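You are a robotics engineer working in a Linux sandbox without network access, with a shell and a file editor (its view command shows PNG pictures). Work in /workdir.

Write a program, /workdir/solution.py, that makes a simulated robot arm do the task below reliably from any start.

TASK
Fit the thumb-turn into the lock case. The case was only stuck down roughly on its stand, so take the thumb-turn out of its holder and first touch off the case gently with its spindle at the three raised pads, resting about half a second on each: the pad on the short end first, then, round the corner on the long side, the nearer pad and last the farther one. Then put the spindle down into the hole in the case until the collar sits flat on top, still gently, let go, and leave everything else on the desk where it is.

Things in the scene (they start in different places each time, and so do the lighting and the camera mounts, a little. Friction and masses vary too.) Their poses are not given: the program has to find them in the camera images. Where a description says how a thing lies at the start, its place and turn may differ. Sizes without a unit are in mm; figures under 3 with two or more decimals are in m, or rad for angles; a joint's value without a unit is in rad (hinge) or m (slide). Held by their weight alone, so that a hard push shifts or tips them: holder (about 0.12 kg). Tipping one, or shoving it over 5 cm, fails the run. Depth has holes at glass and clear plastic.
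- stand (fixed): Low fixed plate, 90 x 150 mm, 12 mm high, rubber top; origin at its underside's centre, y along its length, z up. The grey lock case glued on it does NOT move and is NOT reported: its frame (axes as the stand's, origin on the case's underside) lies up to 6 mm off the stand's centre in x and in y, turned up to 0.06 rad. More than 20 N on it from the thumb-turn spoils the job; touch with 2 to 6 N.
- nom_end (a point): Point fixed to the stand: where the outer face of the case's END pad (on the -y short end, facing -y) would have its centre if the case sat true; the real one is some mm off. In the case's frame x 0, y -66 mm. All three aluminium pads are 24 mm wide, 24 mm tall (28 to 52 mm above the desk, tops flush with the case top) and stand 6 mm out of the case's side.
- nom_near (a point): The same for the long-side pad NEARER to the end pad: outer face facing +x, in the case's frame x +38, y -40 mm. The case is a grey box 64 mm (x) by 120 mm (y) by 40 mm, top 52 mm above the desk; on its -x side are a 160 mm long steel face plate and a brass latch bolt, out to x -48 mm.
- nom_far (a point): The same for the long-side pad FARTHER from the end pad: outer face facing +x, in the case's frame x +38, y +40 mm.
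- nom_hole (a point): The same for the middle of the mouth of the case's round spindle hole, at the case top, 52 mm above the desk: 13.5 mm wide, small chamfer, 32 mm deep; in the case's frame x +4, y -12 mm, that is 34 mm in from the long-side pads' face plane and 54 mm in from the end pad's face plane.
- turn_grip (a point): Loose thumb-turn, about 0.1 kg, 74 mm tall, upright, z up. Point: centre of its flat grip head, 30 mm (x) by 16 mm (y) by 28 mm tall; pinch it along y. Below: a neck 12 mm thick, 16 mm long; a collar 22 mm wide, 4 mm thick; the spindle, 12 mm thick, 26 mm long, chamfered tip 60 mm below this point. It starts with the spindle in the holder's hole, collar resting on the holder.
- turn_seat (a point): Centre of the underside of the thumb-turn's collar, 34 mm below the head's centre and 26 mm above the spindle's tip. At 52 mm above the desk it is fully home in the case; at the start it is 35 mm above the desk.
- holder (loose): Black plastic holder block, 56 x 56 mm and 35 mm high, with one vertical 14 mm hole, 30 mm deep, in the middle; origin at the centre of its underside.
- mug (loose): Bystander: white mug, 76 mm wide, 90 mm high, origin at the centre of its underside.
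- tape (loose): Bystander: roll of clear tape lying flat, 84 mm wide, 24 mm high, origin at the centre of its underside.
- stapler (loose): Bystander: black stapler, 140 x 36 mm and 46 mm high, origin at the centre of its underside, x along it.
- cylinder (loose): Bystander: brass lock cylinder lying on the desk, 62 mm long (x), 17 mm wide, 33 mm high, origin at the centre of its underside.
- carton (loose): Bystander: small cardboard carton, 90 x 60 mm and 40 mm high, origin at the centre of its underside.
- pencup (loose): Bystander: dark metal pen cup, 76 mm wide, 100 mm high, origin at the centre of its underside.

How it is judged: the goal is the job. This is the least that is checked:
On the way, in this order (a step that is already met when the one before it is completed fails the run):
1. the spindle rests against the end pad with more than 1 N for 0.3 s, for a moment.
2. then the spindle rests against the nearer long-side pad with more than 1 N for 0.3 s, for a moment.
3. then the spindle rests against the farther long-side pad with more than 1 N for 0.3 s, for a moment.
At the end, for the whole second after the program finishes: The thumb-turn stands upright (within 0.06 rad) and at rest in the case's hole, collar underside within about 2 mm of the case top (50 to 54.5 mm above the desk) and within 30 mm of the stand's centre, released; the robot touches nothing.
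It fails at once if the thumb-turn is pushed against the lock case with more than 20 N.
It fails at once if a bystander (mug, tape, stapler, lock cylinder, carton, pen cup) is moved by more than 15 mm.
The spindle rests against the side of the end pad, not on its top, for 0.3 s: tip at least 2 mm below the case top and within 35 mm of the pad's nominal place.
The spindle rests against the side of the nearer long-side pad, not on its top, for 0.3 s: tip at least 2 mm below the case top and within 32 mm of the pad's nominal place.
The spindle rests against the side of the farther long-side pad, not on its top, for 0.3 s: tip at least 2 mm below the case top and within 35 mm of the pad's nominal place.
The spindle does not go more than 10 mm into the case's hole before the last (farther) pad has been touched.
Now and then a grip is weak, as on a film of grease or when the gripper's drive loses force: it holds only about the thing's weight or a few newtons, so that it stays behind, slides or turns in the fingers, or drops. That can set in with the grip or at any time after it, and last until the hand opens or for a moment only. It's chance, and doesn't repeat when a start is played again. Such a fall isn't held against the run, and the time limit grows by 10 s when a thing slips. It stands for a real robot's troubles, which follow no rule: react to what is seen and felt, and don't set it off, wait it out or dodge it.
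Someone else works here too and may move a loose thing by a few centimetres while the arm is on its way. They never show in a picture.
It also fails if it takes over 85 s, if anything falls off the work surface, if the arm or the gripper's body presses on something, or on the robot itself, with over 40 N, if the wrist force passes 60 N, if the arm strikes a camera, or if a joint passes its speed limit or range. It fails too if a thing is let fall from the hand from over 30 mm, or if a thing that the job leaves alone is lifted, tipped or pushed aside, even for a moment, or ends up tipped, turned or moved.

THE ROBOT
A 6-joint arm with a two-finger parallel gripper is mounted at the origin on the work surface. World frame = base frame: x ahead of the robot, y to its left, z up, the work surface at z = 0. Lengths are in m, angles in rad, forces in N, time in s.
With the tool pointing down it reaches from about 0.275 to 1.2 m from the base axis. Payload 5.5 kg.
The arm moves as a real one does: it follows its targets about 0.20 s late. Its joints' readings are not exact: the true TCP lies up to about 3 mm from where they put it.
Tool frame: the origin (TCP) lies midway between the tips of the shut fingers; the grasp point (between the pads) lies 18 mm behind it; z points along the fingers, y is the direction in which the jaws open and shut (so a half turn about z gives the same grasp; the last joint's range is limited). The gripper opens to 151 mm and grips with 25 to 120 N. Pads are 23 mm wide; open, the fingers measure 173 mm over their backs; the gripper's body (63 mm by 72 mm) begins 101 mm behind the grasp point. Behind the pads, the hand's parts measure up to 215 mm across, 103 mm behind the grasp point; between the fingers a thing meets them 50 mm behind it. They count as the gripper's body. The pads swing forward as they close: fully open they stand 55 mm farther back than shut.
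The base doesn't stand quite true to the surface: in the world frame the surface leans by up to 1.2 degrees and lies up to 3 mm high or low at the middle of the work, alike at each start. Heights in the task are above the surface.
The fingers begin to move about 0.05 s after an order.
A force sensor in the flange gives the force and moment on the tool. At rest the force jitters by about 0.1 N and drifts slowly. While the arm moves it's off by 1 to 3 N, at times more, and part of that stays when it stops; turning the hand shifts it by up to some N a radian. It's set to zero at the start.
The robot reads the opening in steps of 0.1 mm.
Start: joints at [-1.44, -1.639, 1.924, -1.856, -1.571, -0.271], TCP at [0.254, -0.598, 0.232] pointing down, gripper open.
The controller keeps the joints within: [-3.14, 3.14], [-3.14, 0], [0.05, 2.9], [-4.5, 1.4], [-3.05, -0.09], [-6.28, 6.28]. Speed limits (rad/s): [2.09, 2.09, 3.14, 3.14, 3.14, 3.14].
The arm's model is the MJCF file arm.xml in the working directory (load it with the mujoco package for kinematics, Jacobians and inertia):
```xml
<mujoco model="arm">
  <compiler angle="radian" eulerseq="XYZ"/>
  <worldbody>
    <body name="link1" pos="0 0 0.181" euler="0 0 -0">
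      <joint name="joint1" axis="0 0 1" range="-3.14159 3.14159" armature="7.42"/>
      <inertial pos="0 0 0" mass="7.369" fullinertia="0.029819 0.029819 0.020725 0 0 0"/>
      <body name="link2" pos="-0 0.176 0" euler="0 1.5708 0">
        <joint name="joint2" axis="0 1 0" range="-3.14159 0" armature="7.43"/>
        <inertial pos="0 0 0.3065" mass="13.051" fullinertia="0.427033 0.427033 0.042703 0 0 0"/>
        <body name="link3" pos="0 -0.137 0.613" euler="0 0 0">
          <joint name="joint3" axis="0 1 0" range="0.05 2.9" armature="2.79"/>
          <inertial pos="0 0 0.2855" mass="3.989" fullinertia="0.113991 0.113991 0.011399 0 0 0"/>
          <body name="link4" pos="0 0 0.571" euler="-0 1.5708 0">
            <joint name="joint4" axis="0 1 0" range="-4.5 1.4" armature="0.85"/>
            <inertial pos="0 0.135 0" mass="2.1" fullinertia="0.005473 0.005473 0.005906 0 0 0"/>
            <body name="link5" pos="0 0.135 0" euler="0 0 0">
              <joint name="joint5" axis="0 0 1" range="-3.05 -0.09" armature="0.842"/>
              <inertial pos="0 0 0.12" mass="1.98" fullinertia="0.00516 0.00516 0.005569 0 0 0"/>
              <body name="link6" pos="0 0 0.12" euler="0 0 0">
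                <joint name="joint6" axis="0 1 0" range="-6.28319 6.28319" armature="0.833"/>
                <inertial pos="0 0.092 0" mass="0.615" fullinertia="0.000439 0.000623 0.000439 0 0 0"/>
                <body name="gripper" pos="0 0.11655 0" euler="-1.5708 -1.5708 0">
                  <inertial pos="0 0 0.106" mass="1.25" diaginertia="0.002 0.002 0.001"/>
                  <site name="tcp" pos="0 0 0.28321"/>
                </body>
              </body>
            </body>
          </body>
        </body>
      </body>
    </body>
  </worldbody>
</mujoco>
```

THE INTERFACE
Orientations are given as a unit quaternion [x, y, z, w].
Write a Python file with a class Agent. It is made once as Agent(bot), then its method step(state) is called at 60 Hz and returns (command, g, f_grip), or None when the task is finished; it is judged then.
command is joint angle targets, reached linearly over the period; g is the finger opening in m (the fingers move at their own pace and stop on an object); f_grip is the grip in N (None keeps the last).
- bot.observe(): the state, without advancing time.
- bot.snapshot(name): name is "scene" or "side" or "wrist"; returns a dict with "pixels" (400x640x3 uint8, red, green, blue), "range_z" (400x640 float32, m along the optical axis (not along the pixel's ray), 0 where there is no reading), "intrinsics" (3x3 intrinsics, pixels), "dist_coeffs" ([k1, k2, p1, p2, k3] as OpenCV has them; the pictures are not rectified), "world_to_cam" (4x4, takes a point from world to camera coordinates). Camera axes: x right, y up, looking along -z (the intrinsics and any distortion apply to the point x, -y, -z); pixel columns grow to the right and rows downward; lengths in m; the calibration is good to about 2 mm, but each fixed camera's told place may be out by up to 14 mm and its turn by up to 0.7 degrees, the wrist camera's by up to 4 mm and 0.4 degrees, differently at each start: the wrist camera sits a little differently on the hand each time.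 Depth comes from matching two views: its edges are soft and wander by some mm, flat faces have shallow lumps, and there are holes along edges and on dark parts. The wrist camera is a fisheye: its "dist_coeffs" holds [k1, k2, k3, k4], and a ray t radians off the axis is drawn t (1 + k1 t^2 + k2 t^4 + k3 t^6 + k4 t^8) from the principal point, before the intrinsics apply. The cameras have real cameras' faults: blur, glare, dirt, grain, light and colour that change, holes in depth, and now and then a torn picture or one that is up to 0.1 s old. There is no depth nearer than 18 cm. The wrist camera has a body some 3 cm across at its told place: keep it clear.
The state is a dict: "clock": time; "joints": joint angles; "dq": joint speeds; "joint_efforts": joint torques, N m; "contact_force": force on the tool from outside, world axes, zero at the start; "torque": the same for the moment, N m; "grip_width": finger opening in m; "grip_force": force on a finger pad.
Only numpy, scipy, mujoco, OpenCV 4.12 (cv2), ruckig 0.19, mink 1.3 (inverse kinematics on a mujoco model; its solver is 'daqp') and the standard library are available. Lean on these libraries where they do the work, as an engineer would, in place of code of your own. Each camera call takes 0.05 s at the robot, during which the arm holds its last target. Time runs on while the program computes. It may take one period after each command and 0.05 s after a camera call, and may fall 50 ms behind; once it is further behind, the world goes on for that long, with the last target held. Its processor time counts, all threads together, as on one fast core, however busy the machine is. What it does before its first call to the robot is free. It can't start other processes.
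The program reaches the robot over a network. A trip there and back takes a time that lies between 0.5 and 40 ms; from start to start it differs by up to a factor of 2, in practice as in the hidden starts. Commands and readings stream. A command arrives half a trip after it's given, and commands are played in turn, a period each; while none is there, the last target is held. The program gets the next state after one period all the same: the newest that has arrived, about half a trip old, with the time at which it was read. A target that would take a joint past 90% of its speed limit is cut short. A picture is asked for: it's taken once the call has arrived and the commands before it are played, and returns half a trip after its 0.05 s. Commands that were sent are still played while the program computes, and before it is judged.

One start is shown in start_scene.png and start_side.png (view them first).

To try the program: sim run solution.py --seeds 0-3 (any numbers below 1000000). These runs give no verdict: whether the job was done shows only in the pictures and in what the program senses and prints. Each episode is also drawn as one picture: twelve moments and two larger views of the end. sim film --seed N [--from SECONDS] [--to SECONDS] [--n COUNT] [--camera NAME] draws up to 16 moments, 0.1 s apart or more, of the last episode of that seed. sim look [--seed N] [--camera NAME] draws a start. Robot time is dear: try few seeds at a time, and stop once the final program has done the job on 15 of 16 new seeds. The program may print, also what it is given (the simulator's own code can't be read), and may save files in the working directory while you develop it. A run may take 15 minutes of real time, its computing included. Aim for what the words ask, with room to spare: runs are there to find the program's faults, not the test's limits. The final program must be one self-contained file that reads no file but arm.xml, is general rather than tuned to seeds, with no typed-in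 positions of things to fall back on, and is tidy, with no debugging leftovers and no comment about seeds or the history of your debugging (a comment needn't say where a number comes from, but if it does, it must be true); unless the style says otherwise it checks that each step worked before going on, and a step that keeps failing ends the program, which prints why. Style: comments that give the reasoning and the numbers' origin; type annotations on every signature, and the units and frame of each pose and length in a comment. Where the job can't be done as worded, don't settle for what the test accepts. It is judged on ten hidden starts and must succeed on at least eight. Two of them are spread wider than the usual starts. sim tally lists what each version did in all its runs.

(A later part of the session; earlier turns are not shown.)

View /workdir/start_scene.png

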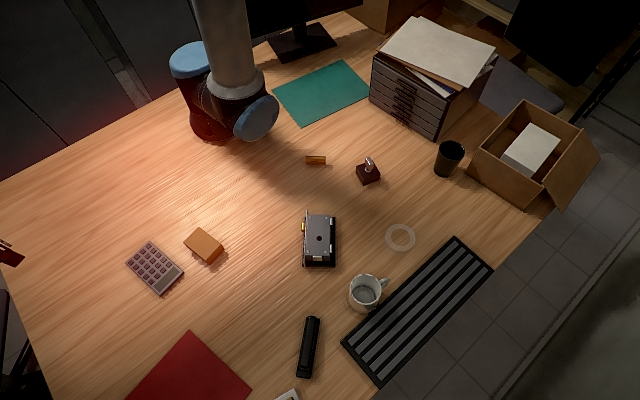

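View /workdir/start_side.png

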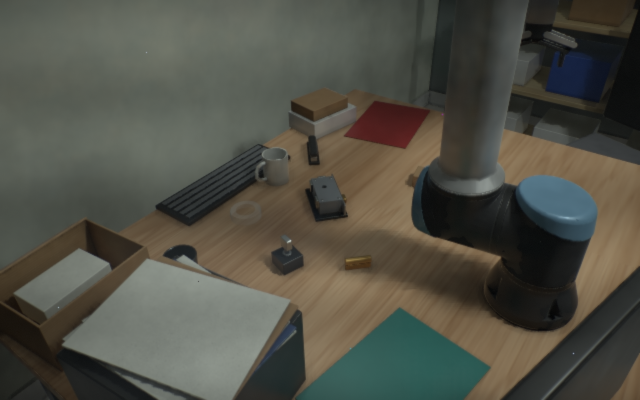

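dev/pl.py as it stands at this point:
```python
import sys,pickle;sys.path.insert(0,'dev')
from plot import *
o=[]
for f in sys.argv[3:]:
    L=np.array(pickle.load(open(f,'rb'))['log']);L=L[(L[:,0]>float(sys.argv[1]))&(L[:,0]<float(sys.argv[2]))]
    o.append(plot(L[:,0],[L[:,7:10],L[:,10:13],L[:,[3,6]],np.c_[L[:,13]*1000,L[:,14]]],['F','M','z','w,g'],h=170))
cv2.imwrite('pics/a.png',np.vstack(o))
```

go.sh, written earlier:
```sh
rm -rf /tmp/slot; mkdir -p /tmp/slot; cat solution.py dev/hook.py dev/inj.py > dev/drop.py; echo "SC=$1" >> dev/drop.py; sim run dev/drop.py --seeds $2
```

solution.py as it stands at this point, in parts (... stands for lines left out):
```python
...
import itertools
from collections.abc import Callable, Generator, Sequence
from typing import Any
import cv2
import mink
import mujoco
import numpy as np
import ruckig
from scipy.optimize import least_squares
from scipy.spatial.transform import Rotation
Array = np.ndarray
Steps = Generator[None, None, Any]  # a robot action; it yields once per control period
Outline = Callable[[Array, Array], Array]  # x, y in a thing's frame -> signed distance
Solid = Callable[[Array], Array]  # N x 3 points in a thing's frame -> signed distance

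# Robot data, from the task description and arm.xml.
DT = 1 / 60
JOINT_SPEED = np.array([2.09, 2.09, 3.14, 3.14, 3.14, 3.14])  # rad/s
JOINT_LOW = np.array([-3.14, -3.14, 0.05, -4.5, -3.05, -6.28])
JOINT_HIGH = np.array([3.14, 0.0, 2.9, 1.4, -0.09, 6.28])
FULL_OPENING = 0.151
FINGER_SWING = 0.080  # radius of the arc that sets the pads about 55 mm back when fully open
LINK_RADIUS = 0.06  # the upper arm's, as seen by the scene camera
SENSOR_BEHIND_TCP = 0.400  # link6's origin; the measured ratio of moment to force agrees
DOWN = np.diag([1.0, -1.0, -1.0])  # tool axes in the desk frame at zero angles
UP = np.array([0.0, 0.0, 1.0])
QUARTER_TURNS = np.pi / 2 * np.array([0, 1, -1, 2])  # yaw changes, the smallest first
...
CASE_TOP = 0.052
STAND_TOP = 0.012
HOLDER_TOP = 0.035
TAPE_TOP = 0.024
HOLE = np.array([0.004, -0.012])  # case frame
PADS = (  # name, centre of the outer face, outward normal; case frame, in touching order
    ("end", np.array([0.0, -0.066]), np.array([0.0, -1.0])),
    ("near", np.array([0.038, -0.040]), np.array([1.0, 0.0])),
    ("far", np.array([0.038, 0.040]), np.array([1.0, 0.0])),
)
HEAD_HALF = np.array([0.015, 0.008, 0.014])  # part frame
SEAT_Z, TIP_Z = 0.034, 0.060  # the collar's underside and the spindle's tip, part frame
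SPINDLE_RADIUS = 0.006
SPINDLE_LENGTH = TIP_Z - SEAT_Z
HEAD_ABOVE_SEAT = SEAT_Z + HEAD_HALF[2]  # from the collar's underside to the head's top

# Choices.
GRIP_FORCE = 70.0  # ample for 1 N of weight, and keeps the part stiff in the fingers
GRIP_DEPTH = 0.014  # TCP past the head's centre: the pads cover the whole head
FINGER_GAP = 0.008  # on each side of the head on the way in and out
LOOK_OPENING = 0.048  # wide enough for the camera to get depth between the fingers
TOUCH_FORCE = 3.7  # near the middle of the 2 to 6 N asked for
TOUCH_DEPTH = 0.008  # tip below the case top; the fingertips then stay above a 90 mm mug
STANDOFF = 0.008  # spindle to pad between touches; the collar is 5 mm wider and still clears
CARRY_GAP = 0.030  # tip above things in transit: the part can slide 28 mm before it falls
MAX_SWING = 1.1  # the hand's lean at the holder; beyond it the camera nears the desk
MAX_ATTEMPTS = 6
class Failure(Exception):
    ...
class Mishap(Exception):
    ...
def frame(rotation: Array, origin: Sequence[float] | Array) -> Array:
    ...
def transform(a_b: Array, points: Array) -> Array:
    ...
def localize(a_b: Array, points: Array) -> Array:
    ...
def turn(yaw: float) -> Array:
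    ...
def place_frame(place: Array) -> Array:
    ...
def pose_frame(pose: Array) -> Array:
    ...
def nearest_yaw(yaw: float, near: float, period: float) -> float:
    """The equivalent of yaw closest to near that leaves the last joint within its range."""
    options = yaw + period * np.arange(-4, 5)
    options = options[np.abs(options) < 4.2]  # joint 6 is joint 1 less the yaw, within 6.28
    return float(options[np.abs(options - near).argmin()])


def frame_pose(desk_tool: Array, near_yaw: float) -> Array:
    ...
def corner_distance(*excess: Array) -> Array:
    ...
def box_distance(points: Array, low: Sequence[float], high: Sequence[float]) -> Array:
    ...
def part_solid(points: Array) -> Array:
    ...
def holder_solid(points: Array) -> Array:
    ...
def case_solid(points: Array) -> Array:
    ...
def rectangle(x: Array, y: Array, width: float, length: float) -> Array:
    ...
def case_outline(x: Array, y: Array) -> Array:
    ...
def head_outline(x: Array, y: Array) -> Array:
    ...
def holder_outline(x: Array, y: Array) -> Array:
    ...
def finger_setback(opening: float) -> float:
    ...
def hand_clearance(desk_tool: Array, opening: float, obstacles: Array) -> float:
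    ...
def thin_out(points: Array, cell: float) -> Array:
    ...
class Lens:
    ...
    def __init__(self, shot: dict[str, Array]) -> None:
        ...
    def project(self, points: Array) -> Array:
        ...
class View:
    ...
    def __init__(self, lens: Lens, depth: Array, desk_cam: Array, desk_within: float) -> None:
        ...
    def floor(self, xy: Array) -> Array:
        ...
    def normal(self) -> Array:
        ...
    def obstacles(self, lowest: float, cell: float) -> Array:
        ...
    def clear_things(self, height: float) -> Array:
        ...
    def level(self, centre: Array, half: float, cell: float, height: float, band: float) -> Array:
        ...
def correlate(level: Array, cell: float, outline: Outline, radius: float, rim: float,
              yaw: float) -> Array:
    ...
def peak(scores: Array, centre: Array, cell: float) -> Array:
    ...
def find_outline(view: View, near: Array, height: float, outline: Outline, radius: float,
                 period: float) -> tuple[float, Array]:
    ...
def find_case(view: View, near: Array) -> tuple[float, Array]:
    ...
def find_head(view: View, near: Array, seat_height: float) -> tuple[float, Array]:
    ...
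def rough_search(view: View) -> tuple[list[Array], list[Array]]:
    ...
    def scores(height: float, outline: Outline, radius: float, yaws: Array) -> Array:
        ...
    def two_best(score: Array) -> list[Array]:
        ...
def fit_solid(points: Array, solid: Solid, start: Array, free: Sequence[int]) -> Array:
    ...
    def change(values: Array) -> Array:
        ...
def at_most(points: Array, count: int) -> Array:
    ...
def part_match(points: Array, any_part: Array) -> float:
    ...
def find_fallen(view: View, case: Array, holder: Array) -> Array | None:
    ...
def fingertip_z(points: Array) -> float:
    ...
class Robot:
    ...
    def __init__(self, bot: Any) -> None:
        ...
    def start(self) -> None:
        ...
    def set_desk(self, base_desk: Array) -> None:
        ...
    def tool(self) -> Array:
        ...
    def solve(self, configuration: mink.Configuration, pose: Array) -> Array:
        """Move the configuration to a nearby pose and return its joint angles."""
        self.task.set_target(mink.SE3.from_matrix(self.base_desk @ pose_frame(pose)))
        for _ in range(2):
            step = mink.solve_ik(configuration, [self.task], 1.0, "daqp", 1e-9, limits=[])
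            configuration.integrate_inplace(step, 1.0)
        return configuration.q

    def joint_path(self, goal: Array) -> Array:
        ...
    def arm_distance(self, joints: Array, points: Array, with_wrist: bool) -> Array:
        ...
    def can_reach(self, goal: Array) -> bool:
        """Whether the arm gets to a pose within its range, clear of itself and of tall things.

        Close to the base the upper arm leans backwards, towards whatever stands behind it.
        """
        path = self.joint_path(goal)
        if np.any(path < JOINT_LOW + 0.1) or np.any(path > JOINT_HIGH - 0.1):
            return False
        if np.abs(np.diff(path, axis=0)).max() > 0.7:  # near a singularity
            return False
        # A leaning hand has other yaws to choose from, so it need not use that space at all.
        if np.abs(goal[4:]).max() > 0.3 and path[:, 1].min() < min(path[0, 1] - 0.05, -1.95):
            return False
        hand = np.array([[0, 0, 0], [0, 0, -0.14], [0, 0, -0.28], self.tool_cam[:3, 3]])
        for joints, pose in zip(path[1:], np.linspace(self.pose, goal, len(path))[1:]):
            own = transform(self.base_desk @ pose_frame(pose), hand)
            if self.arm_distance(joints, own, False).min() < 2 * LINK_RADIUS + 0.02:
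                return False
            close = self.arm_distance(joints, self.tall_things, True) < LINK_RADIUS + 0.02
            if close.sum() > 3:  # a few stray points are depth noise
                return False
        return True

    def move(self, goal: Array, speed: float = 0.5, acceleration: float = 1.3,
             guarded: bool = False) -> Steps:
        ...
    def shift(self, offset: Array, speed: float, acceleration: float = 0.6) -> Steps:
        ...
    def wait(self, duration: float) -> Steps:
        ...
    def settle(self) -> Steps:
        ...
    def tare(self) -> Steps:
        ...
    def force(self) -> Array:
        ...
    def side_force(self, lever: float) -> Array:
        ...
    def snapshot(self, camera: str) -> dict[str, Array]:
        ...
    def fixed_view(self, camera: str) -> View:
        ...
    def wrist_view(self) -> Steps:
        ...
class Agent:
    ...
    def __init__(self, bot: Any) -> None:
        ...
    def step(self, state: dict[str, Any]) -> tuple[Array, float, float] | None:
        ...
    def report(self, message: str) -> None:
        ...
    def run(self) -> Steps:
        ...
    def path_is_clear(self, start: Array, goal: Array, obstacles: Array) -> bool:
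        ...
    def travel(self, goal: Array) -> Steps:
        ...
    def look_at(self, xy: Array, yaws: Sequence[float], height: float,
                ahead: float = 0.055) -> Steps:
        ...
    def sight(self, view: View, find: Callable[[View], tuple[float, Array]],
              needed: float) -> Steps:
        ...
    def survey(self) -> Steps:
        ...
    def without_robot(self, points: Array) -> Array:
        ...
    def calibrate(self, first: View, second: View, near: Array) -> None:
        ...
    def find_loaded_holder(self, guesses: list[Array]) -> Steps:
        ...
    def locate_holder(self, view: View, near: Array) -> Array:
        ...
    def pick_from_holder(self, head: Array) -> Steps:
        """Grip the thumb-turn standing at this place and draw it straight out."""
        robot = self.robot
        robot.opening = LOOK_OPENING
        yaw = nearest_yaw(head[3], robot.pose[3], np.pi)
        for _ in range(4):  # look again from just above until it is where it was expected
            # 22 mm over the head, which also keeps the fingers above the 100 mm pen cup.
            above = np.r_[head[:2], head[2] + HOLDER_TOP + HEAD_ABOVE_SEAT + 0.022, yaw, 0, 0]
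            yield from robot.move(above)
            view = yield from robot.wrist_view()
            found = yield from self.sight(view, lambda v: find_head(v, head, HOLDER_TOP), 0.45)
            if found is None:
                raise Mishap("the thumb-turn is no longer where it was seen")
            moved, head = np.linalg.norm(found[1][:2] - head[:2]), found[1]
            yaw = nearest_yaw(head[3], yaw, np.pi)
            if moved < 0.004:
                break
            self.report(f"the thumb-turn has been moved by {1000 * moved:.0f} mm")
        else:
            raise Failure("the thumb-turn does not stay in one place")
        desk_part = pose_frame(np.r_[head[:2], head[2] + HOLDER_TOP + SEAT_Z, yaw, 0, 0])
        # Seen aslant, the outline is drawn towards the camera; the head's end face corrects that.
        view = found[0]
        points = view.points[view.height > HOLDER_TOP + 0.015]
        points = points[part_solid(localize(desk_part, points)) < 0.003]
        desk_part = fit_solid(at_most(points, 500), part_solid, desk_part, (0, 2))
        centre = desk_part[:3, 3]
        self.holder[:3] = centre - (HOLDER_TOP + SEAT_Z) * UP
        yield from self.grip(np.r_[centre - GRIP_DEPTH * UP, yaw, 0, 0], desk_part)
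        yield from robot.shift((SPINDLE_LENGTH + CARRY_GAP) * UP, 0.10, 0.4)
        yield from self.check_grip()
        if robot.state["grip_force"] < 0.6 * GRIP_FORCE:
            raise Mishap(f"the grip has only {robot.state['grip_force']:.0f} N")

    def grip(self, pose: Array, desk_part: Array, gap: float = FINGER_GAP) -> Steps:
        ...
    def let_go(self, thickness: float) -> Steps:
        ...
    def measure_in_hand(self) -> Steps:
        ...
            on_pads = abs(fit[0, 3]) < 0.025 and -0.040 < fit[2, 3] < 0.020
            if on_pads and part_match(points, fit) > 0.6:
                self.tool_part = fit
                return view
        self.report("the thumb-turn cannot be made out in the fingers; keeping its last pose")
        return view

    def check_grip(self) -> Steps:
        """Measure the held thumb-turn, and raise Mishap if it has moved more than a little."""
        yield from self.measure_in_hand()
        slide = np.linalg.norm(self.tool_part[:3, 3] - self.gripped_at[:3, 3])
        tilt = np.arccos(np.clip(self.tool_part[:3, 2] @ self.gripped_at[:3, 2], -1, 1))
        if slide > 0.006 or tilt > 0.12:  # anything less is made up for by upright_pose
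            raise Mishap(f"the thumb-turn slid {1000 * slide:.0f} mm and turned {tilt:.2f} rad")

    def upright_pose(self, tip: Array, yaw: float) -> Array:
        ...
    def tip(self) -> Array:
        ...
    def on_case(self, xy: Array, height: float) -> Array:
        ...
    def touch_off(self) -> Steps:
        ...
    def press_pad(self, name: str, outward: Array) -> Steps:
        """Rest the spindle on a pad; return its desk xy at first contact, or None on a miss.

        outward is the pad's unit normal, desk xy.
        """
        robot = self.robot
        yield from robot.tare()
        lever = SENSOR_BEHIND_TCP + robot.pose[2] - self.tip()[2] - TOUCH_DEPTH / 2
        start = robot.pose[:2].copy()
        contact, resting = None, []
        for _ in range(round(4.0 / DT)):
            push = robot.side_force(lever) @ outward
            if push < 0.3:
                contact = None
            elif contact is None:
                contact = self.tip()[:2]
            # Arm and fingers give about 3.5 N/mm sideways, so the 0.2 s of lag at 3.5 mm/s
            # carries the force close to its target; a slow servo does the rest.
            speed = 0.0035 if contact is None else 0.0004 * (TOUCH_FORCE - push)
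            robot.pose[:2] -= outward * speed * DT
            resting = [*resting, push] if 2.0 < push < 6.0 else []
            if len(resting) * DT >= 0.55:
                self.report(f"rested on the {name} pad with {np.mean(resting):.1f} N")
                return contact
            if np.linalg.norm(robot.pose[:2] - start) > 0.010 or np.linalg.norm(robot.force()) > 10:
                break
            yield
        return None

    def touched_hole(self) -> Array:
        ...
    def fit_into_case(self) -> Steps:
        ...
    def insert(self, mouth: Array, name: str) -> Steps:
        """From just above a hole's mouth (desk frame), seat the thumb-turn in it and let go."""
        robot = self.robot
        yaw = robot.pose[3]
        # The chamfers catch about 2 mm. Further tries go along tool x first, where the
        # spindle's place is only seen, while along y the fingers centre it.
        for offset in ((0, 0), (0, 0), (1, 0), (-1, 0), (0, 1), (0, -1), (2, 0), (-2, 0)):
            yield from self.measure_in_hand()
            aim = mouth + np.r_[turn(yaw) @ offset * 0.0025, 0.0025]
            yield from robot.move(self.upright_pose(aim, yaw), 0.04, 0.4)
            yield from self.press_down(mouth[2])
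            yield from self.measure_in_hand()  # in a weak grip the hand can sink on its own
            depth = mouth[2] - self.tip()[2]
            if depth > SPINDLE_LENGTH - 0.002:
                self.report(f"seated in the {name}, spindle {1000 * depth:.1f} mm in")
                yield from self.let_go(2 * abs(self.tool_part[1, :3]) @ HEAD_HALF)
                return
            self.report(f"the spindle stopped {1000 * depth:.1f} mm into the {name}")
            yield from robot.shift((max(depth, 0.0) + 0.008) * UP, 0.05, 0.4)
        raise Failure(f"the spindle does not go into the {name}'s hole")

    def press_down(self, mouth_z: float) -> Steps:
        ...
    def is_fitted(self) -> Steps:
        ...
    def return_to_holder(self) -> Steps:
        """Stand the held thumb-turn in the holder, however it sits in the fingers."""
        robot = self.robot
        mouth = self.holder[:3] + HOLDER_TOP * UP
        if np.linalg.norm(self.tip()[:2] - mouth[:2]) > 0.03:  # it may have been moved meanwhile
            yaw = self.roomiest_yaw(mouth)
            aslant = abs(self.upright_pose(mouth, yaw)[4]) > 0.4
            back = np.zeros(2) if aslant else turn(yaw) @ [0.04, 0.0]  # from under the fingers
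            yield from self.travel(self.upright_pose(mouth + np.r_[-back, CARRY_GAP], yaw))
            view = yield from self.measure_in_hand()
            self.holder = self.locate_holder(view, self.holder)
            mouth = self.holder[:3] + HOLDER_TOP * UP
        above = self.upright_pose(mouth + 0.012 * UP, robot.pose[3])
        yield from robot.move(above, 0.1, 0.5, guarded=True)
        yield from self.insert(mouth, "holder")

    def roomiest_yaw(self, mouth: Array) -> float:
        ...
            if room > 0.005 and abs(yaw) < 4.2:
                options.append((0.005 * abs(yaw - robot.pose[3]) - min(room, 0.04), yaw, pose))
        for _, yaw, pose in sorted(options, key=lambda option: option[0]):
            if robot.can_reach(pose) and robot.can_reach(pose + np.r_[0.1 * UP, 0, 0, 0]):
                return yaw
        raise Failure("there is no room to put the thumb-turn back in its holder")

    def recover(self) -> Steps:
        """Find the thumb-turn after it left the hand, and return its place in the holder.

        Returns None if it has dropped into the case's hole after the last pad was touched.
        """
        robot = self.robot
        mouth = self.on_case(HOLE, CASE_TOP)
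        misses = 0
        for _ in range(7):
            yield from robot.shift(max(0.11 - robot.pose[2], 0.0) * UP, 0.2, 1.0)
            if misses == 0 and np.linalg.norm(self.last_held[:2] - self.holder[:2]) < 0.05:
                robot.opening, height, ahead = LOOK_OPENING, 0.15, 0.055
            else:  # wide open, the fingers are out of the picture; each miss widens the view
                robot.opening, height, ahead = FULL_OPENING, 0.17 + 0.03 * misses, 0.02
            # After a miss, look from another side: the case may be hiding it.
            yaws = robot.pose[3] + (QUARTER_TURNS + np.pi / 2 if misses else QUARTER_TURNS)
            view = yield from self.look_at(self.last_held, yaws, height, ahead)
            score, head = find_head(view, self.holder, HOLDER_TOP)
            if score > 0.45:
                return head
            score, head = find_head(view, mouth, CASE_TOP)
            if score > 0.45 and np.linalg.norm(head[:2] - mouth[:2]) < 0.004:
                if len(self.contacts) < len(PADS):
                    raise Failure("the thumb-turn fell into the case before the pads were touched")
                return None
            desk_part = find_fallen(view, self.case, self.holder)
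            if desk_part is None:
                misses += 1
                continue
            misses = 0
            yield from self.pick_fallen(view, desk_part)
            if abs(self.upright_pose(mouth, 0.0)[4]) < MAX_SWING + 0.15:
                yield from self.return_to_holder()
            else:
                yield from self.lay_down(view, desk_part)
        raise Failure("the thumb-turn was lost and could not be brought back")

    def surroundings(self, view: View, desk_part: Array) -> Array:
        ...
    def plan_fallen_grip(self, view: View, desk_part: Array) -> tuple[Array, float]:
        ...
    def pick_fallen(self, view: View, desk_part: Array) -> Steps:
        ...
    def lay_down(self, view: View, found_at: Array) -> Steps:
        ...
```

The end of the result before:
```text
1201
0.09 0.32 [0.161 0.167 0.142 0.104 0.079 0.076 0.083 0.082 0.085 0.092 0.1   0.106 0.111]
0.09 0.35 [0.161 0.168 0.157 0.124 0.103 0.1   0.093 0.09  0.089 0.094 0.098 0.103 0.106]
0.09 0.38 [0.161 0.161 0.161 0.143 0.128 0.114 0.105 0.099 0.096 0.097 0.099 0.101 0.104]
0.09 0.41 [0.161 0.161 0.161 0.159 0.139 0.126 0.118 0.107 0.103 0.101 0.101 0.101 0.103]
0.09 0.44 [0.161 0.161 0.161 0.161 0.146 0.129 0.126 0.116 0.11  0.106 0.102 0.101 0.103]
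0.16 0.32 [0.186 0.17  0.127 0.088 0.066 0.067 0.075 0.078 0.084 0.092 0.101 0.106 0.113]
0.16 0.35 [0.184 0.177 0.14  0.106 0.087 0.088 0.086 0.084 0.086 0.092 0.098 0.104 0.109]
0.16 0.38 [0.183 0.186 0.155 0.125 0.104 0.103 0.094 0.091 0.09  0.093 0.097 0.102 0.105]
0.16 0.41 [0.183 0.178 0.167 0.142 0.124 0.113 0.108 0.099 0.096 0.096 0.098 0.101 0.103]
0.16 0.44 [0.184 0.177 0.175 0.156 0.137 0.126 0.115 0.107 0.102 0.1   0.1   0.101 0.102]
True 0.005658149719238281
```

```bash
cd /workdir; sed -i 's/< LINK_RADIUS + 0.02$/< LINK_RADIUS + 0.015/' solution.py; cat >> dev/inj.py <<'E'
_cr=Robot.can_reach;_ld=Agent.lay_down;FORCE=[False]
def cr(s,g): return False if FORCE[0] and abs(g[4])>.35 else _cr(s,g)
def ld(s,*a): FORCE[0]=False;return _ld(s,*a)
Robot.can_reach=cr;Agent.lay_down=ld
_inj=inject
def inject(s,st,r):
    first=s.drop is None;r=_inj(s,st,r)
    if first: FORCE[0]=s.drop['k'][2]==22
    return r
E
bash dev/go.sh "[(1,1.5,20)]" 25;  bash dev/go.sh "[(1,.8,22),(0,2.6,22)]" 30,31
```

```text
seed 25: ran (29.59 s, 0.68 s of it while the program computed)
  peaks (forces smoothed over 0.04 s; joint_speed as a share of its limit): {'wrist_N': 5.93, 'joint_speed': 0.71}
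  printed:
    scenario (1, 1.5, 20)
     18.2 s  rested on the end pad with 3.0 N
     20.3 s  the thumb-turn left the fingers
     21.7 s  picking up the fallen thumb-turn
     28.2 s  stopped: there is no room to put the thumb-turn back in its holder
    data/r_1799214438.597.pkl scores 0.77 0.84 0.67 0.67 case [ 0.419 -0.245  0.     0.005] holder [0.429 0.144 0.    0.264] cam [ 101.   -19.2 -222.4] z 0.0019
    inhand (0.4 -13.0 0.01) (0.5 -13.1 -0.00) (-4.4 -1.0 1.10)
seed 25 drawn, picture: /workdir/pics/film_33_25.png
1 run
seed 30: ran (45.93 s, 0.41 s of it while the program computed)
  peaks (forces smoothed over 0.04 s; joint_speed as a share of its limit): {'wrist_N': 5.77, 'joint_speed': 0.71}
  printed:
    scenario (0, 2.6, 22)
     12.0 s  the thumb-turn left the fingers
     23.9 s  rested on the end pad with 3.2 N
     29.1 s  rested on the near pad with 3.0 N
     33.6 s  rested on the far pad with 3.0 N
     34.5 s  touch-vision [-0.43 -0.3 ]
     42.5 s  seated in the case, spindle 25.8 mm in
     44.6 s  done: the thumb-turn is seated in the case
    data/r_1799214490.593.pkl scores 0.77 0.83 0.73 0.70 0.64 0.75 case [0.596 0.029 0.    0.117] holder [ 0.621  0.194 -0.001  0.294] cam [ 102.3  -22.  -223.2] z -0.0037
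    inhand (0.4 -13.4 0.01) (0.4 -13.4 0.01) (0.3 -13.4 0.01) (0.3 -13.3 0.01) (0.5 -13.4 0.00) (0.2 -13.4 0.01) (0.4 -13.4 0.01)
seed 31: ran (84.8 s, 0.92 s of it while the program computed)
  peaks (forces smoothed over 0.04 s; joint_speed as a share of its limit): {'wrist_N': 5.42, 'joint_speed': 0.71}
  printed:
    scenario (1, 0.8, 22)
     19.5 s  rested on the end pad with 3.2 N
     20.9 s  the thumb-turn left the fingers
     22.4 s  picking up the fallen thumb-turn
     28.6 s  laying the thumb-turn down the other way round
     34.3 s  picking up the fallen thumb-turn
     53.3 s  seated in the holder, spindle 26.0 mm in
     67.7 s  rested on the near pad with 2.9 N
     72.0 s  rested on the far pad with 3.0 N
     72.9 s  touch-vision [ 0.07 -0.02]
     81.4 s  seated in the case, spindle 26.2 mm in
     83.4 s  done: the thumb-turn is seated in the case
    data/r_1799214514.104.pkl scores 0.77 0.85 0.70 0.70 0.68 0.75 case [ 0.509 -0.17   0.     5.921] holder [ 0.481  0.341 -0.     0.852] cam [  98.1  -23.4 -221.3] z -0.0016
    inhand (0.6 -13.2 -0.00) (0.7 -13.3 0.00) (-0.4 -9.4 -1.54) (-1.6 -6.5 0.87) (-4.8 -4.2 0.69) (-4.9 -4.1 0.70) (-5.0 -4.2 0.69) (-0.1 -13.2 -0.01) (-0.3 -13.2 -0.01) (-0.2 -13.3 -0.00) (0.0 -13.3 -0.00) (-0.1 -13.3 -0.01) (-0.0 -13.3 -0.01)
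seed 30 drawn, picture: /workdir/pics/film_35_30.png
seed 31 drawn, picture: /workdir/pics/film_35_31.png
2 run
```

```bash
cd /workdir; python dev/pl.py 9 20 data/r_1799214490.593.pkl data/r_1799214343.865.pkl; cat > dev/t_yaw.py <<'E'
import sys,glob,pickle,time;sys.path.insert(0,'.')
from solution import *
np.set_printoptions(precision=3,suppress=True,linewidth=150)
D=pickle.load(open(sys.argv[1],'rb'));a=D['shots'][-1];A=Agent(None);R=A.robot
q=np.array([-1.44,-1.639,1.924,-1.856,-1.571,-.271]);R.state={'joints':q};R.commanded.update(q);R.pose=frame_pose(R.tool(),0)
P=np.vstack([A.without_robot(View(Lens(a),a['range_z'],np.linalg.inv(a['world_to_cam']),.045).obstacles(.12,.02)) for a in D['shots'][1:3]]);R.tall_things=P
g=frame_pose(a['tool'],float(sys.argv[2]));R.commanded.update(R.joint_path(g)[-1]);R.pose=g;R.tool_cam=a['tool_cam'];A.obstacles=D['obst'];A.tool_part=a['tool_part'];print(g,R.commanded.q)
mouth=a['holder'][:3]+HOLDER_TOP*UP
others=A.obstacles[np.linalg.norm(A.obstacles[:,:2]-mouth[:2],axis=1)>.045]
for yaw in R.pose[3]+np.arange(-8,9)*np.pi/8:
    p=A.upright_pose(mouth-SPINDLE_LENGTH*UP,yaw);J=R.joint_path(p);print('%.2f %.3f'%(yaw,hand_clearance(pose_frame(p),.046,others)),R.can_reach(p),R.can_reach(p+np.r_[.1*UP,0,0,0]),J[-1],J[:,1].min().round(2))
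E
python dev/t_yaw.py data/r_1799214438.597.pkl 2
```

View /workdir/pics/a.png

```text
[ 0.497 -0.283  0.058  4.111 -0.54   0.004] [-0.465 -1.485  2.216 -2.226 -2.106 -4.556]
0.97 0.012 False False [ 0.377 -1.126  1.869 -1.295 -2.093 -0.297] -2.0
1.36 -0.039 False False [ 0.524 -1.213  2.023 -1.467 -2.297 -0.471] -2.03
1.75 -0.051 False False [ 0.648 -1.328  2.239 -1.771 -2.494 -0.744] -2.12
2.15 -0.026 False False [ 0.728 -1.434  2.51  -2.342 -2.647 -1.224] -2.21
2.54 0.047 False False [ 0.705 -1.278  2.792 -3.541 -2.598 -2.077] -2.45
2.93 0.045 False False [-115.032  -92.353  -59.885  210.925   38.012 -115.081] -99.89
3.33 0.027 False False [-1.082 -4.599  3.379 -4.152  1.547 -0.727] -4.6
3.72 0.047 False False [-1.466 -2.796  2.931 -0.782 -0.55  -5.801] -2.83
4.11 0.046 False False [-1.277 -2.063  2.798 -1.418 -0.801 -5.768] -2.1
4.50 0.041 True False [-0.962 -1.655  2.564 -1.548 -0.863 -5.832] -1.89
4.90 0.047 True True [-0.727 -1.439  2.326 -1.459 -0.993 -5.945] -1.83
5.29 0.047 True True [-0.519 -1.287  2.114 -1.347 -1.15  -6.053] -1.8
5.68 0.047 True True [-0.323 -1.176  1.941 -1.252 -1.323 -6.154] -1.79
6.07 0.047 False False [-0.136 -1.103  1.821 -1.191 -1.505 -6.25 ] -1.78
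6.47 0.047 False False [ 0.044 -1.069  1.766 -1.172 -1.695 -6.347] -1.78
6.86 0.032 False False [ 0.216 -1.077  1.781 -1.203 -1.891 -6.453] -1.78
7.25 0.012 False False [ 0.378 -1.125  1.869 -1.294 -2.091 -6.579] -1.79
```

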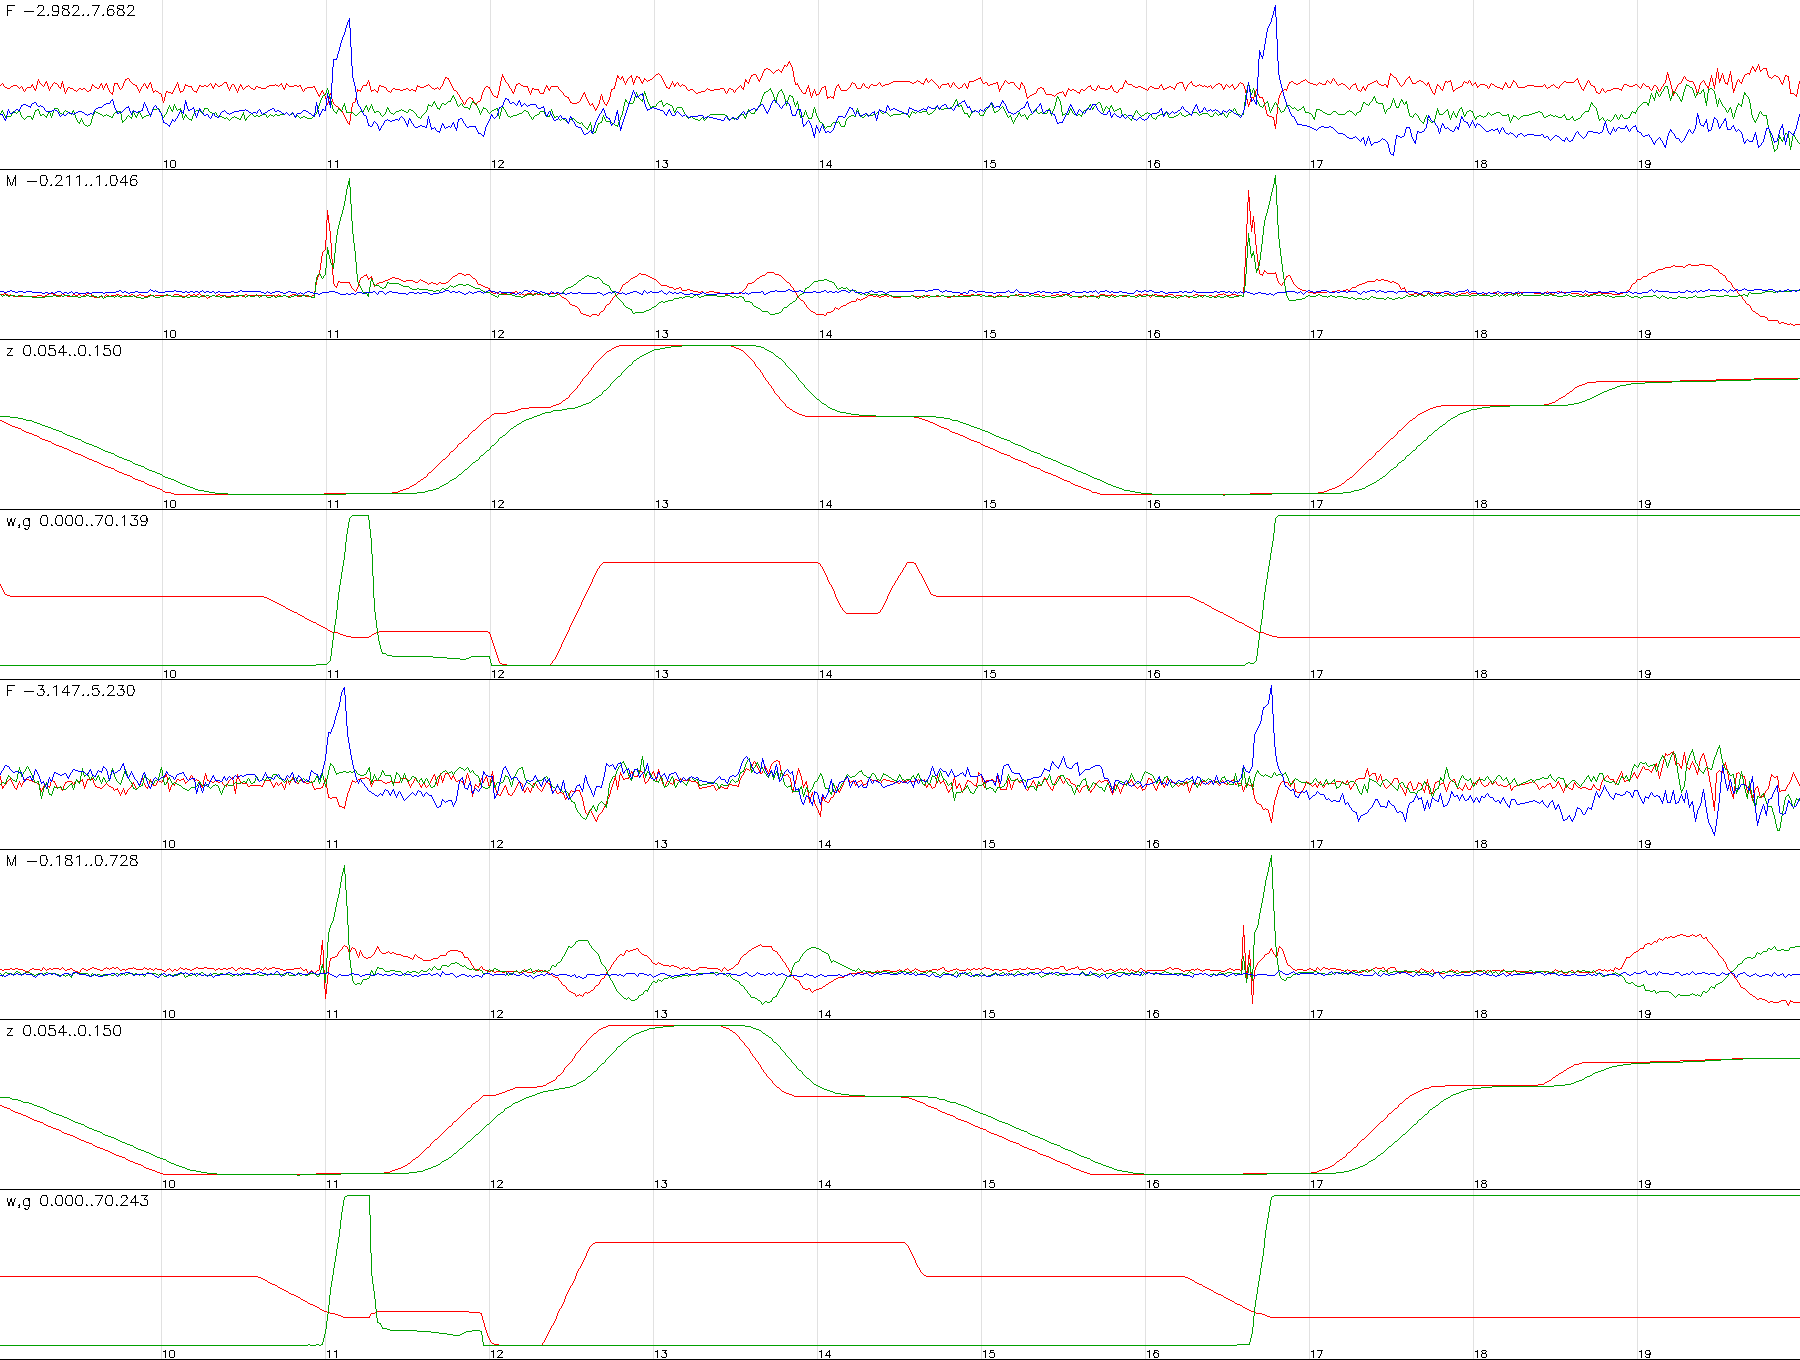

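```bash
cd /workdir; cat dev/ed.py - > /tmp/e.py <<'E'
rep('"daqp", 1e-9','"daqp", 1e-7')
between("        yield from robot.shift((SPINDLE_LENGTH + CARRY_GAP) * UP","    def grip(",'''        for _ in robot.shift((SPINDLE_LENGTH + CARRY_GAP) * UP, 0.10, 0.4):
            self.check_grip_force(0.6 * GRIP_FORCE)  # here a fresh grip costs only seconds
            yield
        yield from self.check_grip()

''')
rep('''        """Measure the held thumb-turn, and raise Mishap if it has moved more than a little."""
        yield from self.measure_in_hand()
''','''        """Raise Mishap if the grip is too weak for a touch or the part has moved much in it."""
        yield from self.measure_in_hand()
        self.check_grip_force(LEAST_GRIP)
''')
rep('''    def check_grip(self)''','''    def check_grip_force(self, needed: float) -> None:
        """Raise Mishap if the fingers press with less than `needed`."""
        if self.robot.state["grip_force"] < needed:
            raise Mishap(f"the grip force fell to {self.robot.state['grip_force']:.0f} N")

    def check_grip(self)''')
rep("GRIP_DEPTH =","LEAST_GRIP = 15.0  # a touch 50 mm below the pads' middle would pry a weaker grip open\nGRIP_DEPTH =")
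rep('''            if np.linalg.norm(robot.pose[:2] - start) > 0.010 or np.linalg.norm(robot.force()) > 10:
                break
''','''            if (np.linalg.norm(robot.pose[:2] - start) > 0.010 or np.linalg.norm(robot.force()) > 10
                    or robot.state["grip_force"] < LEAST_GRIP):
                break
''')
rep('''        """From just above a hole's mouth (desk frame), seat the thumb-turn in it and let go."""''','''        """From over or inside a hole's mouth (desk frame), seat the thumb-turn and let go."""''')
rep('''            aim = mouth + np.r_[turn(yaw) @ offset * 0.0025, 0.0025]
            yield from robot.move(self.upright_pose(aim, yaw), 0.04, 0.4)
''','''            if self.tip()[2] > mouth[2]:
                aim = mouth + np.r_[turn(yaw) @ offset * 0.0025, 0.0025]
                yield from robot.move(self.upright_pose(aim, yaw), 0.04, 0.4)
''')
between("        if np.linalg.norm(self.tip()[:2] - mouth[:2]) > 0.03:","    def recover(",'''        if np.linalg.norm(self.tip()[:2] - mouth[:2]) > 0.02:
            swing = self.upright_pose(mouth, 0.0)[4]
            yaw = self.roomiest_yaw(mouth)
            if yaw is None:  # no direct way: come over unleaned, ready to lean away from the base
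                outward = np.arctan2(mouth[1], mouth[0]) + np.pi * (swing < 0)
                yield from self.travel(np.r_[robot.pose[:2], 0.16, robot.pose[3], 0, 0])
                yield from self.travel(
                    np.r_[mouth[:2], 0.16, nearest_yaw(outward, 0.0, 2 * np.pi), 0, 0])
                yaw = self.roomiest_yaw(mouth)
            if yaw is None:
                raise Failure("there is no room to put the thumb-turn back in its holder")
            # The holder may have been moved meanwhile; look for it from where no finger hides it.
            back = np.zeros(2) if swing > 0.4 else turn(yaw) @ [0.04, 0.0]
            yield from self.travel(self.upright_pose(mouth + np.r_[-back, CARRY_GAP], yaw))
            view = yield from self.measure_in_hand()
            self.holder = self.locate_holder(view, self.holder)
            mouth = self.holder[:3] + HOLDER_TOP * UP
            yield from robot.move(self.upright_pose(mouth + 0.012 * UP, yaw), 0.1, 0.5, True)
        yield from self.insert(mouth, "holder")

    def roomiest_yaw(self, mouth: Array) -> float | None:
        """A yaw, near the present one, with room to seat the part at mouth (desk frame)."""
        robot = self.robot
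        others = self.obstacles[np.linalg.norm(self.obstacles[:, :2] - mouth[:2], axis=1) > 0.045]
        options = []
        for yaw in robot.pose[3] + np.arange(-8, 9) * np.pi / 8:
            pose = self.upright_pose(mouth - SPINDLE_LENGTH * UP, yaw)
            room = hand_clearance(pose_frame(pose), LOOK_OPENING, others)
            if room > 0.005 and abs(yaw) < YAW_LIMIT:
                options.append((0.005 * abs(yaw - robot.pose[3]) - min(room, 0.04), yaw, pose))
        for _, yaw, pose in sorted(options, key=lambda option: option[0]):
            if robot.can_reach(pose) and robot.can_reach(pose + np.r_[0.1 * UP, 0, 0, 0]):
                return yaw
        return None

''')
rep("    options = options[np.abs(options) < 4.2]  # joint 6 is joint 1 less the yaw, within 6.28\n","    options = options[np.abs(options) < YAW_LIMIT]\n")
rep("FULL_OPENING =","YAW_LIMIT = 4.2  # joint 6 is joint 1 less the yaw, and has to stay within 6.28\nFULL_OPENING =")
save()
E
python /tmp/e.py; awk 'length>100{print FILENAME": "FNR}' solution.py;  bash dev/go.sh "[(1,1.5,20)]" 25; cat solution.py dev/hook.py > dev/full.py; sim run dev/full.py --seeds 40-47
```

```text
solution.py: 305
solution.py: 800
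solution.py: 985
solution.py: 1381
seed 25: ran (72.12 s, 0.63 s of it while the program computed)
  peaks (forces smoothed over 0.04 s; joint_speed as a share of its limit): {'wrist_N': 6.29, 'joint_speed': 0.71}
  printed:
    scenario (1, 1.5, 20)
     18.3 s  rested on the end pad with 2.9 N
     20.4 s  the thumb-turn left the fingers
     21.8 s  picking up the fallen thumb-turn
     39.8 s  seated in the holder, spindle 26.3 mm in
     54.5 s  rested on the near pad with 3.2 N
     58.9 s  rested on the far pad with 3.2 N
     59.8 s  touch-vision [-0.24  0.07]
     68.7 s  seated in the case, spindle 26.9 mm in
     70.8 s  done: the thumb-turn is seated in the case
    data/r_1799214643.876.pkl scores 0.75 0.84 0.70 0.62 0.64 0.73 case [ 0.418 -0.245  0.     0.006] holder [0.428 0.144 0.    0.267] cam [ 101.1  -19.2 -221.3] z 0.0008
    inhand (0.9 -13.0 -0.00) (0.9 -13.0 -0.00) (-5.3 -3.1 0.88) (-5.1 -3.2 0.88) (-5.1 -3.1 0.88) (-5.2 -3.1 0.88) (0.3 -13.1 0.01) (0.5 -13.1 0.01) (0.4 -13.1 0.00) (0.4 -13.0 -0.00) (0.4 -13.1 0.01) (0.4 -13.1 0.01)
seed 25 drawn, picture: /workdir/pics/film_36_25.png
1 run
seed 40: ran (41.3 s, 0.4 s of it while the program computed)
  peaks (forces smoothed over 0.04 s; joint_speed as a share of its limit): {'wrist_N': 4.99, 'joint_speed': 0.71}
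  printed:
     18.4 s  rested on the end pad with 3.4 N
     23.6 s  rested on the near pad with 2.9 N
     28.1 s  rested on the far pad with 2.9 N
     29.0 s  touch-vision [-0.37 -0.34]
     37.9 s  seated in the case, spindle 26.8 mm in
     39.9 s  done: the thumb-turn is seated in the case
    data/r_1799214680.727.pkl scores 0.76 0.86 0.73 0.66 0.73 case [ 0.561 -0.054  0.     5.514] holder [ 0.561  0.185 -0.001  0.742] cam [ 100.4  -18.4 -223. ] z -0.0031
    inhand (-0.0 -13.2 0.00) (-0.0 -13.2 0.00) (0.2 -13.2 -0.00) (0.0 -13.2 -0.00) (-0.0 -13.2 -0.00) (0.0 -13.1 0.00) (-0.1 -13.2 0.01)
seed 41: ran (7.19 s, 0.38 s of it while the program computed)
  peaks (forces smoothed over 0.04 s; joint_speed as a share of its limit): {'wrist_N': 2.27, 'joint_speed': 0.71}
  printed:
      5.6 s  stopped: the two views of the lock case disagree
    data/r_1799214654.271.pkl scores 0.74 0.84 case [0. 0. 0. 0.] holder [0. 0. 0. 0.] cam [ 100.7  -20.4 -219.6] z 0.0000
    inhand
seed 42: ran (41.18 s, 0.41 s of it while the program computed)
  peaks (forces smoothed over 0.04 s; joint_speed as a share of its limit): {'wrist_N': 5.45, 'joint_speed': 0.71}
  printed:
     18.8 s  rested on the end pad with 3.0 N
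     24.0 s  rested on the near pad with 3.2 N
     28.4 s  rested on the far pad with 3.2 N
     29.3 s  touch-vision [-0.29 -0.04]
     37.8 s  seated in the case, spindle 26.3 mm in
     39.8 s  done: the thumb-turn is seated in the case
    data/r_1799214681.764.pkl scores 0.75 0.84 0.69 0.67 0.74 case [ 0.486 -0.184  0.     0.191] holder [0.427 0.284 0.    0.166] cam [ 100.   -19.4 -221.8] z -0.0003
    inhand (0.1 -13.2 0.01) (0.1 -13.1 0.01) (0.3 -13.2 0.01) (0.1 -13.0 0.01) (0.2 -13.1 0.01) (0.0 -13.1 0.02) (0.2 -13.1 0.02)
seed 43: ran (41.19 s, 0.42 s of it while the program computed)
  peaks (forces smoothed over 0.04 s; joint_speed as a share of its limit): {'wrist_N': 5.6, 'joint_speed': 0.71}
  printed:
     18.3 s  rested on the end pad with 3.0 N
     23.5 s  rested on the near pad with 3.2 N
     28.1 s  rested on the far pad with 3.2 N
     29.0 s  touch-vision [-0.5  -0.16]
     37.8 s  seated in the case, spindle 26.7 mm in
     39.8 s  done: the thumb-turn is seated in the case
    data/r_1799214682.481.pkl scores 0.74 0.87 0.68 0.67 0.75 case [ 0.524 -0.181  0.     0.186] holder [ 5.250e-01  1.460e-01 -1.000e-03  1.485e+00] cam [  96.9  -21.  -221.2] z -0.0000
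    inhand (0.6 -13.1 0.00) (0.8 -13.0 -0.00) (0.5 -13.0 0.00) (0.4 -13.0 0.01) (0.3 -13.2 0.00) (0.5 -13.1 0.01) (0.7 -13.1 0.01)
seed 44: ran (42.36 s, 0.39 s of it while the program computed)
  peaks (forces smoothed over 0.04 s; joint_speed as a share of its limit): {'wrist_N': 5.13, 'joint_speed': 0.71}
  printed:
     18.9 s  rested on the end pad with 3.1 N
     24.4 s  rested on the near pad with 3.0 N
     28.9 s  rested on the far pad with 3.0 N
     29.8 s  touch-vision [-0.88  0.26]
     39.0 s  seated in the case, spindle 27.1 mm in
     41.0 s  done: the thumb-turn is seated in the case
    data/r_1799214690.562.pkl scores 0.75 0.84 0.69 0.68 0.70 case [ 0.629 -0.01   0.     0.17 ] holder [ 0.537  0.243 -0.001  0.014] cam [  98.6  -18.3 -220.4] z -0.0017
    inhand (0.4 -13.2 0.01) (0.5 -13.2 0.00) (0.4 -13.2 0.00) (0.5 -13.2 0.00) (0.5 -13.0 0.01) (0.5 -13.2 0.00) (0.6 -13.2 0.02)
seed 45: ran (41.08 s, 0.4 s of it while the program computed)
  peaks (forces smoothed over 0.04 s; joint_speed as a share of its limit): {'wrist_N': 5.38, 'joint_speed': 0.71}
  printed:
     18.6 s  rested on the end pad with 3.2 N
     23.9 s  rested on the near pad with 3.0 N
     28.4 s  rested on the far pad with 3.0 N
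     29.3 s  touch-vision [-0.52 -0.12]
     37.7 s  seated in the case, spindle 26.3 mm in
     39.7 s  done: the thumb-turn is seated in the case
    data/r_1799214712.443.pkl scores 0.76 0.89 0.73 0.67 0.76 case [ 0.522 -0.081  0.     6.118] holder [ 0.476  0.282 -0.001  0.428] cam [ 101.8  -20.7 -222.1] z -0.0029
    inhand (-0.1 -13.4 0.00) (-0.1 -13.4 0.01) (-0.2 -13.4 0.01) (-0.0 -13.4 0.00) (-0.1 -13.4 -0.00) (0.1 -13.5 0.00) (-0.1 -13.4 0.00)
seed 46: ran (41.49 s, 0.39 s of it while the program computed)
  peaks (forces smoothed over 0.04 s; joint_speed as a share of its limit): {'wrist_N': 4.71, 'joint_speed': 0.71}
  printed:
     18.6 s  rested on the end pad with 3.0 N
     23.9 s  rested on the near pad with 3.0 N
     28.3 s  rested on the far pad with 3.0 N
     29.2 s  touch-vision [-0.49  0.07]
     38.1 s  seated in the case, spindle 26.8 mm in
     40.1 s  done: the thumb-turn is seated in the case
    data/r_1799214714.349.pkl scores 0.74 0.87 0.71 0.67 0.74 case [ 0.623 -0.105  0.     0.167] holder [ 5.270e-01  2.550e-01 -1.000e-03  1.515e+00] cam [  96.9  -21.6 -221.9] z -0.0009
    inhand (0.9 -13.0 0.00) (0.8 -13.0 0.02) (0.9 -13.1 0.01) (0.6 -13.0 0.00) (0.8 -13.0 0.01) (0.7 -13.1 0.01) (0.8 -13.1 0.01)
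seed 47: ran (48.22 s, 0.42 s of it while the program computed)
  peaks (forces smoothed over 0.04 s; joint_speed as a share of its limit): {'wrist_N': 6.0, 'joint_speed': 0.71}
  printed:
     11.3 s  the grip force fell to 15 N
     12.7 s  seated in the holder, spindle 25.9 mm in
     25.6 s  rested on the end pad with 3.3 N
     31.0 s  rested on the near pad with 3.0 N
     35.5 s  rested on the far pad with 2.9 N
     36.4 s  touch-vision [-0.68 -0.34]
     44.8 s  seated in the case, spindle 26.3 mm in
     46.9 s  done: the thumb-turn is seated in the case
    data/r_1799214723.391.pkl scores 0.76 0.87 0.73 0.65 0.68 0.73 case [0.47  0.085 0.    6.176] holder [ 0.417  0.293 -0.001  0.383] cam [  98.1  -19.7 -225.2] z -0.0028
    inhand (0.6 -13.7 0.02) (0.6 -13.8 0.01) (-0.0 -13.1 0.01) (0.4 -13.0 0.01) (-0.1 -13.1 0.01) (0.2 -13.0 0.01) (-0.0 -13.1 0.01) (0.1 -13.1 0.01) (0.1 -13.2 0.01)
seed 40 drawn, picture: /workdir/pics/film_44_40.png
seed 41 drawn, picture: /workdir/pics/film_44_41.png
seed 42 drawn, picture: /workdir/pics/film_44_42.png
seed 43 drawn, picture: /workdir/pics/film_44_43.png
seed 44 drawn, picture: /workdir/pics/film_44_44.png
seed 45 drawn, picture: /workdir/pics/film_44_45.png
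seed 46 drawn, picture: /workdir/pics/film_44_46.png
seed 47 drawn, picture: /workdir/pics/film_44_47.png
8 run
```

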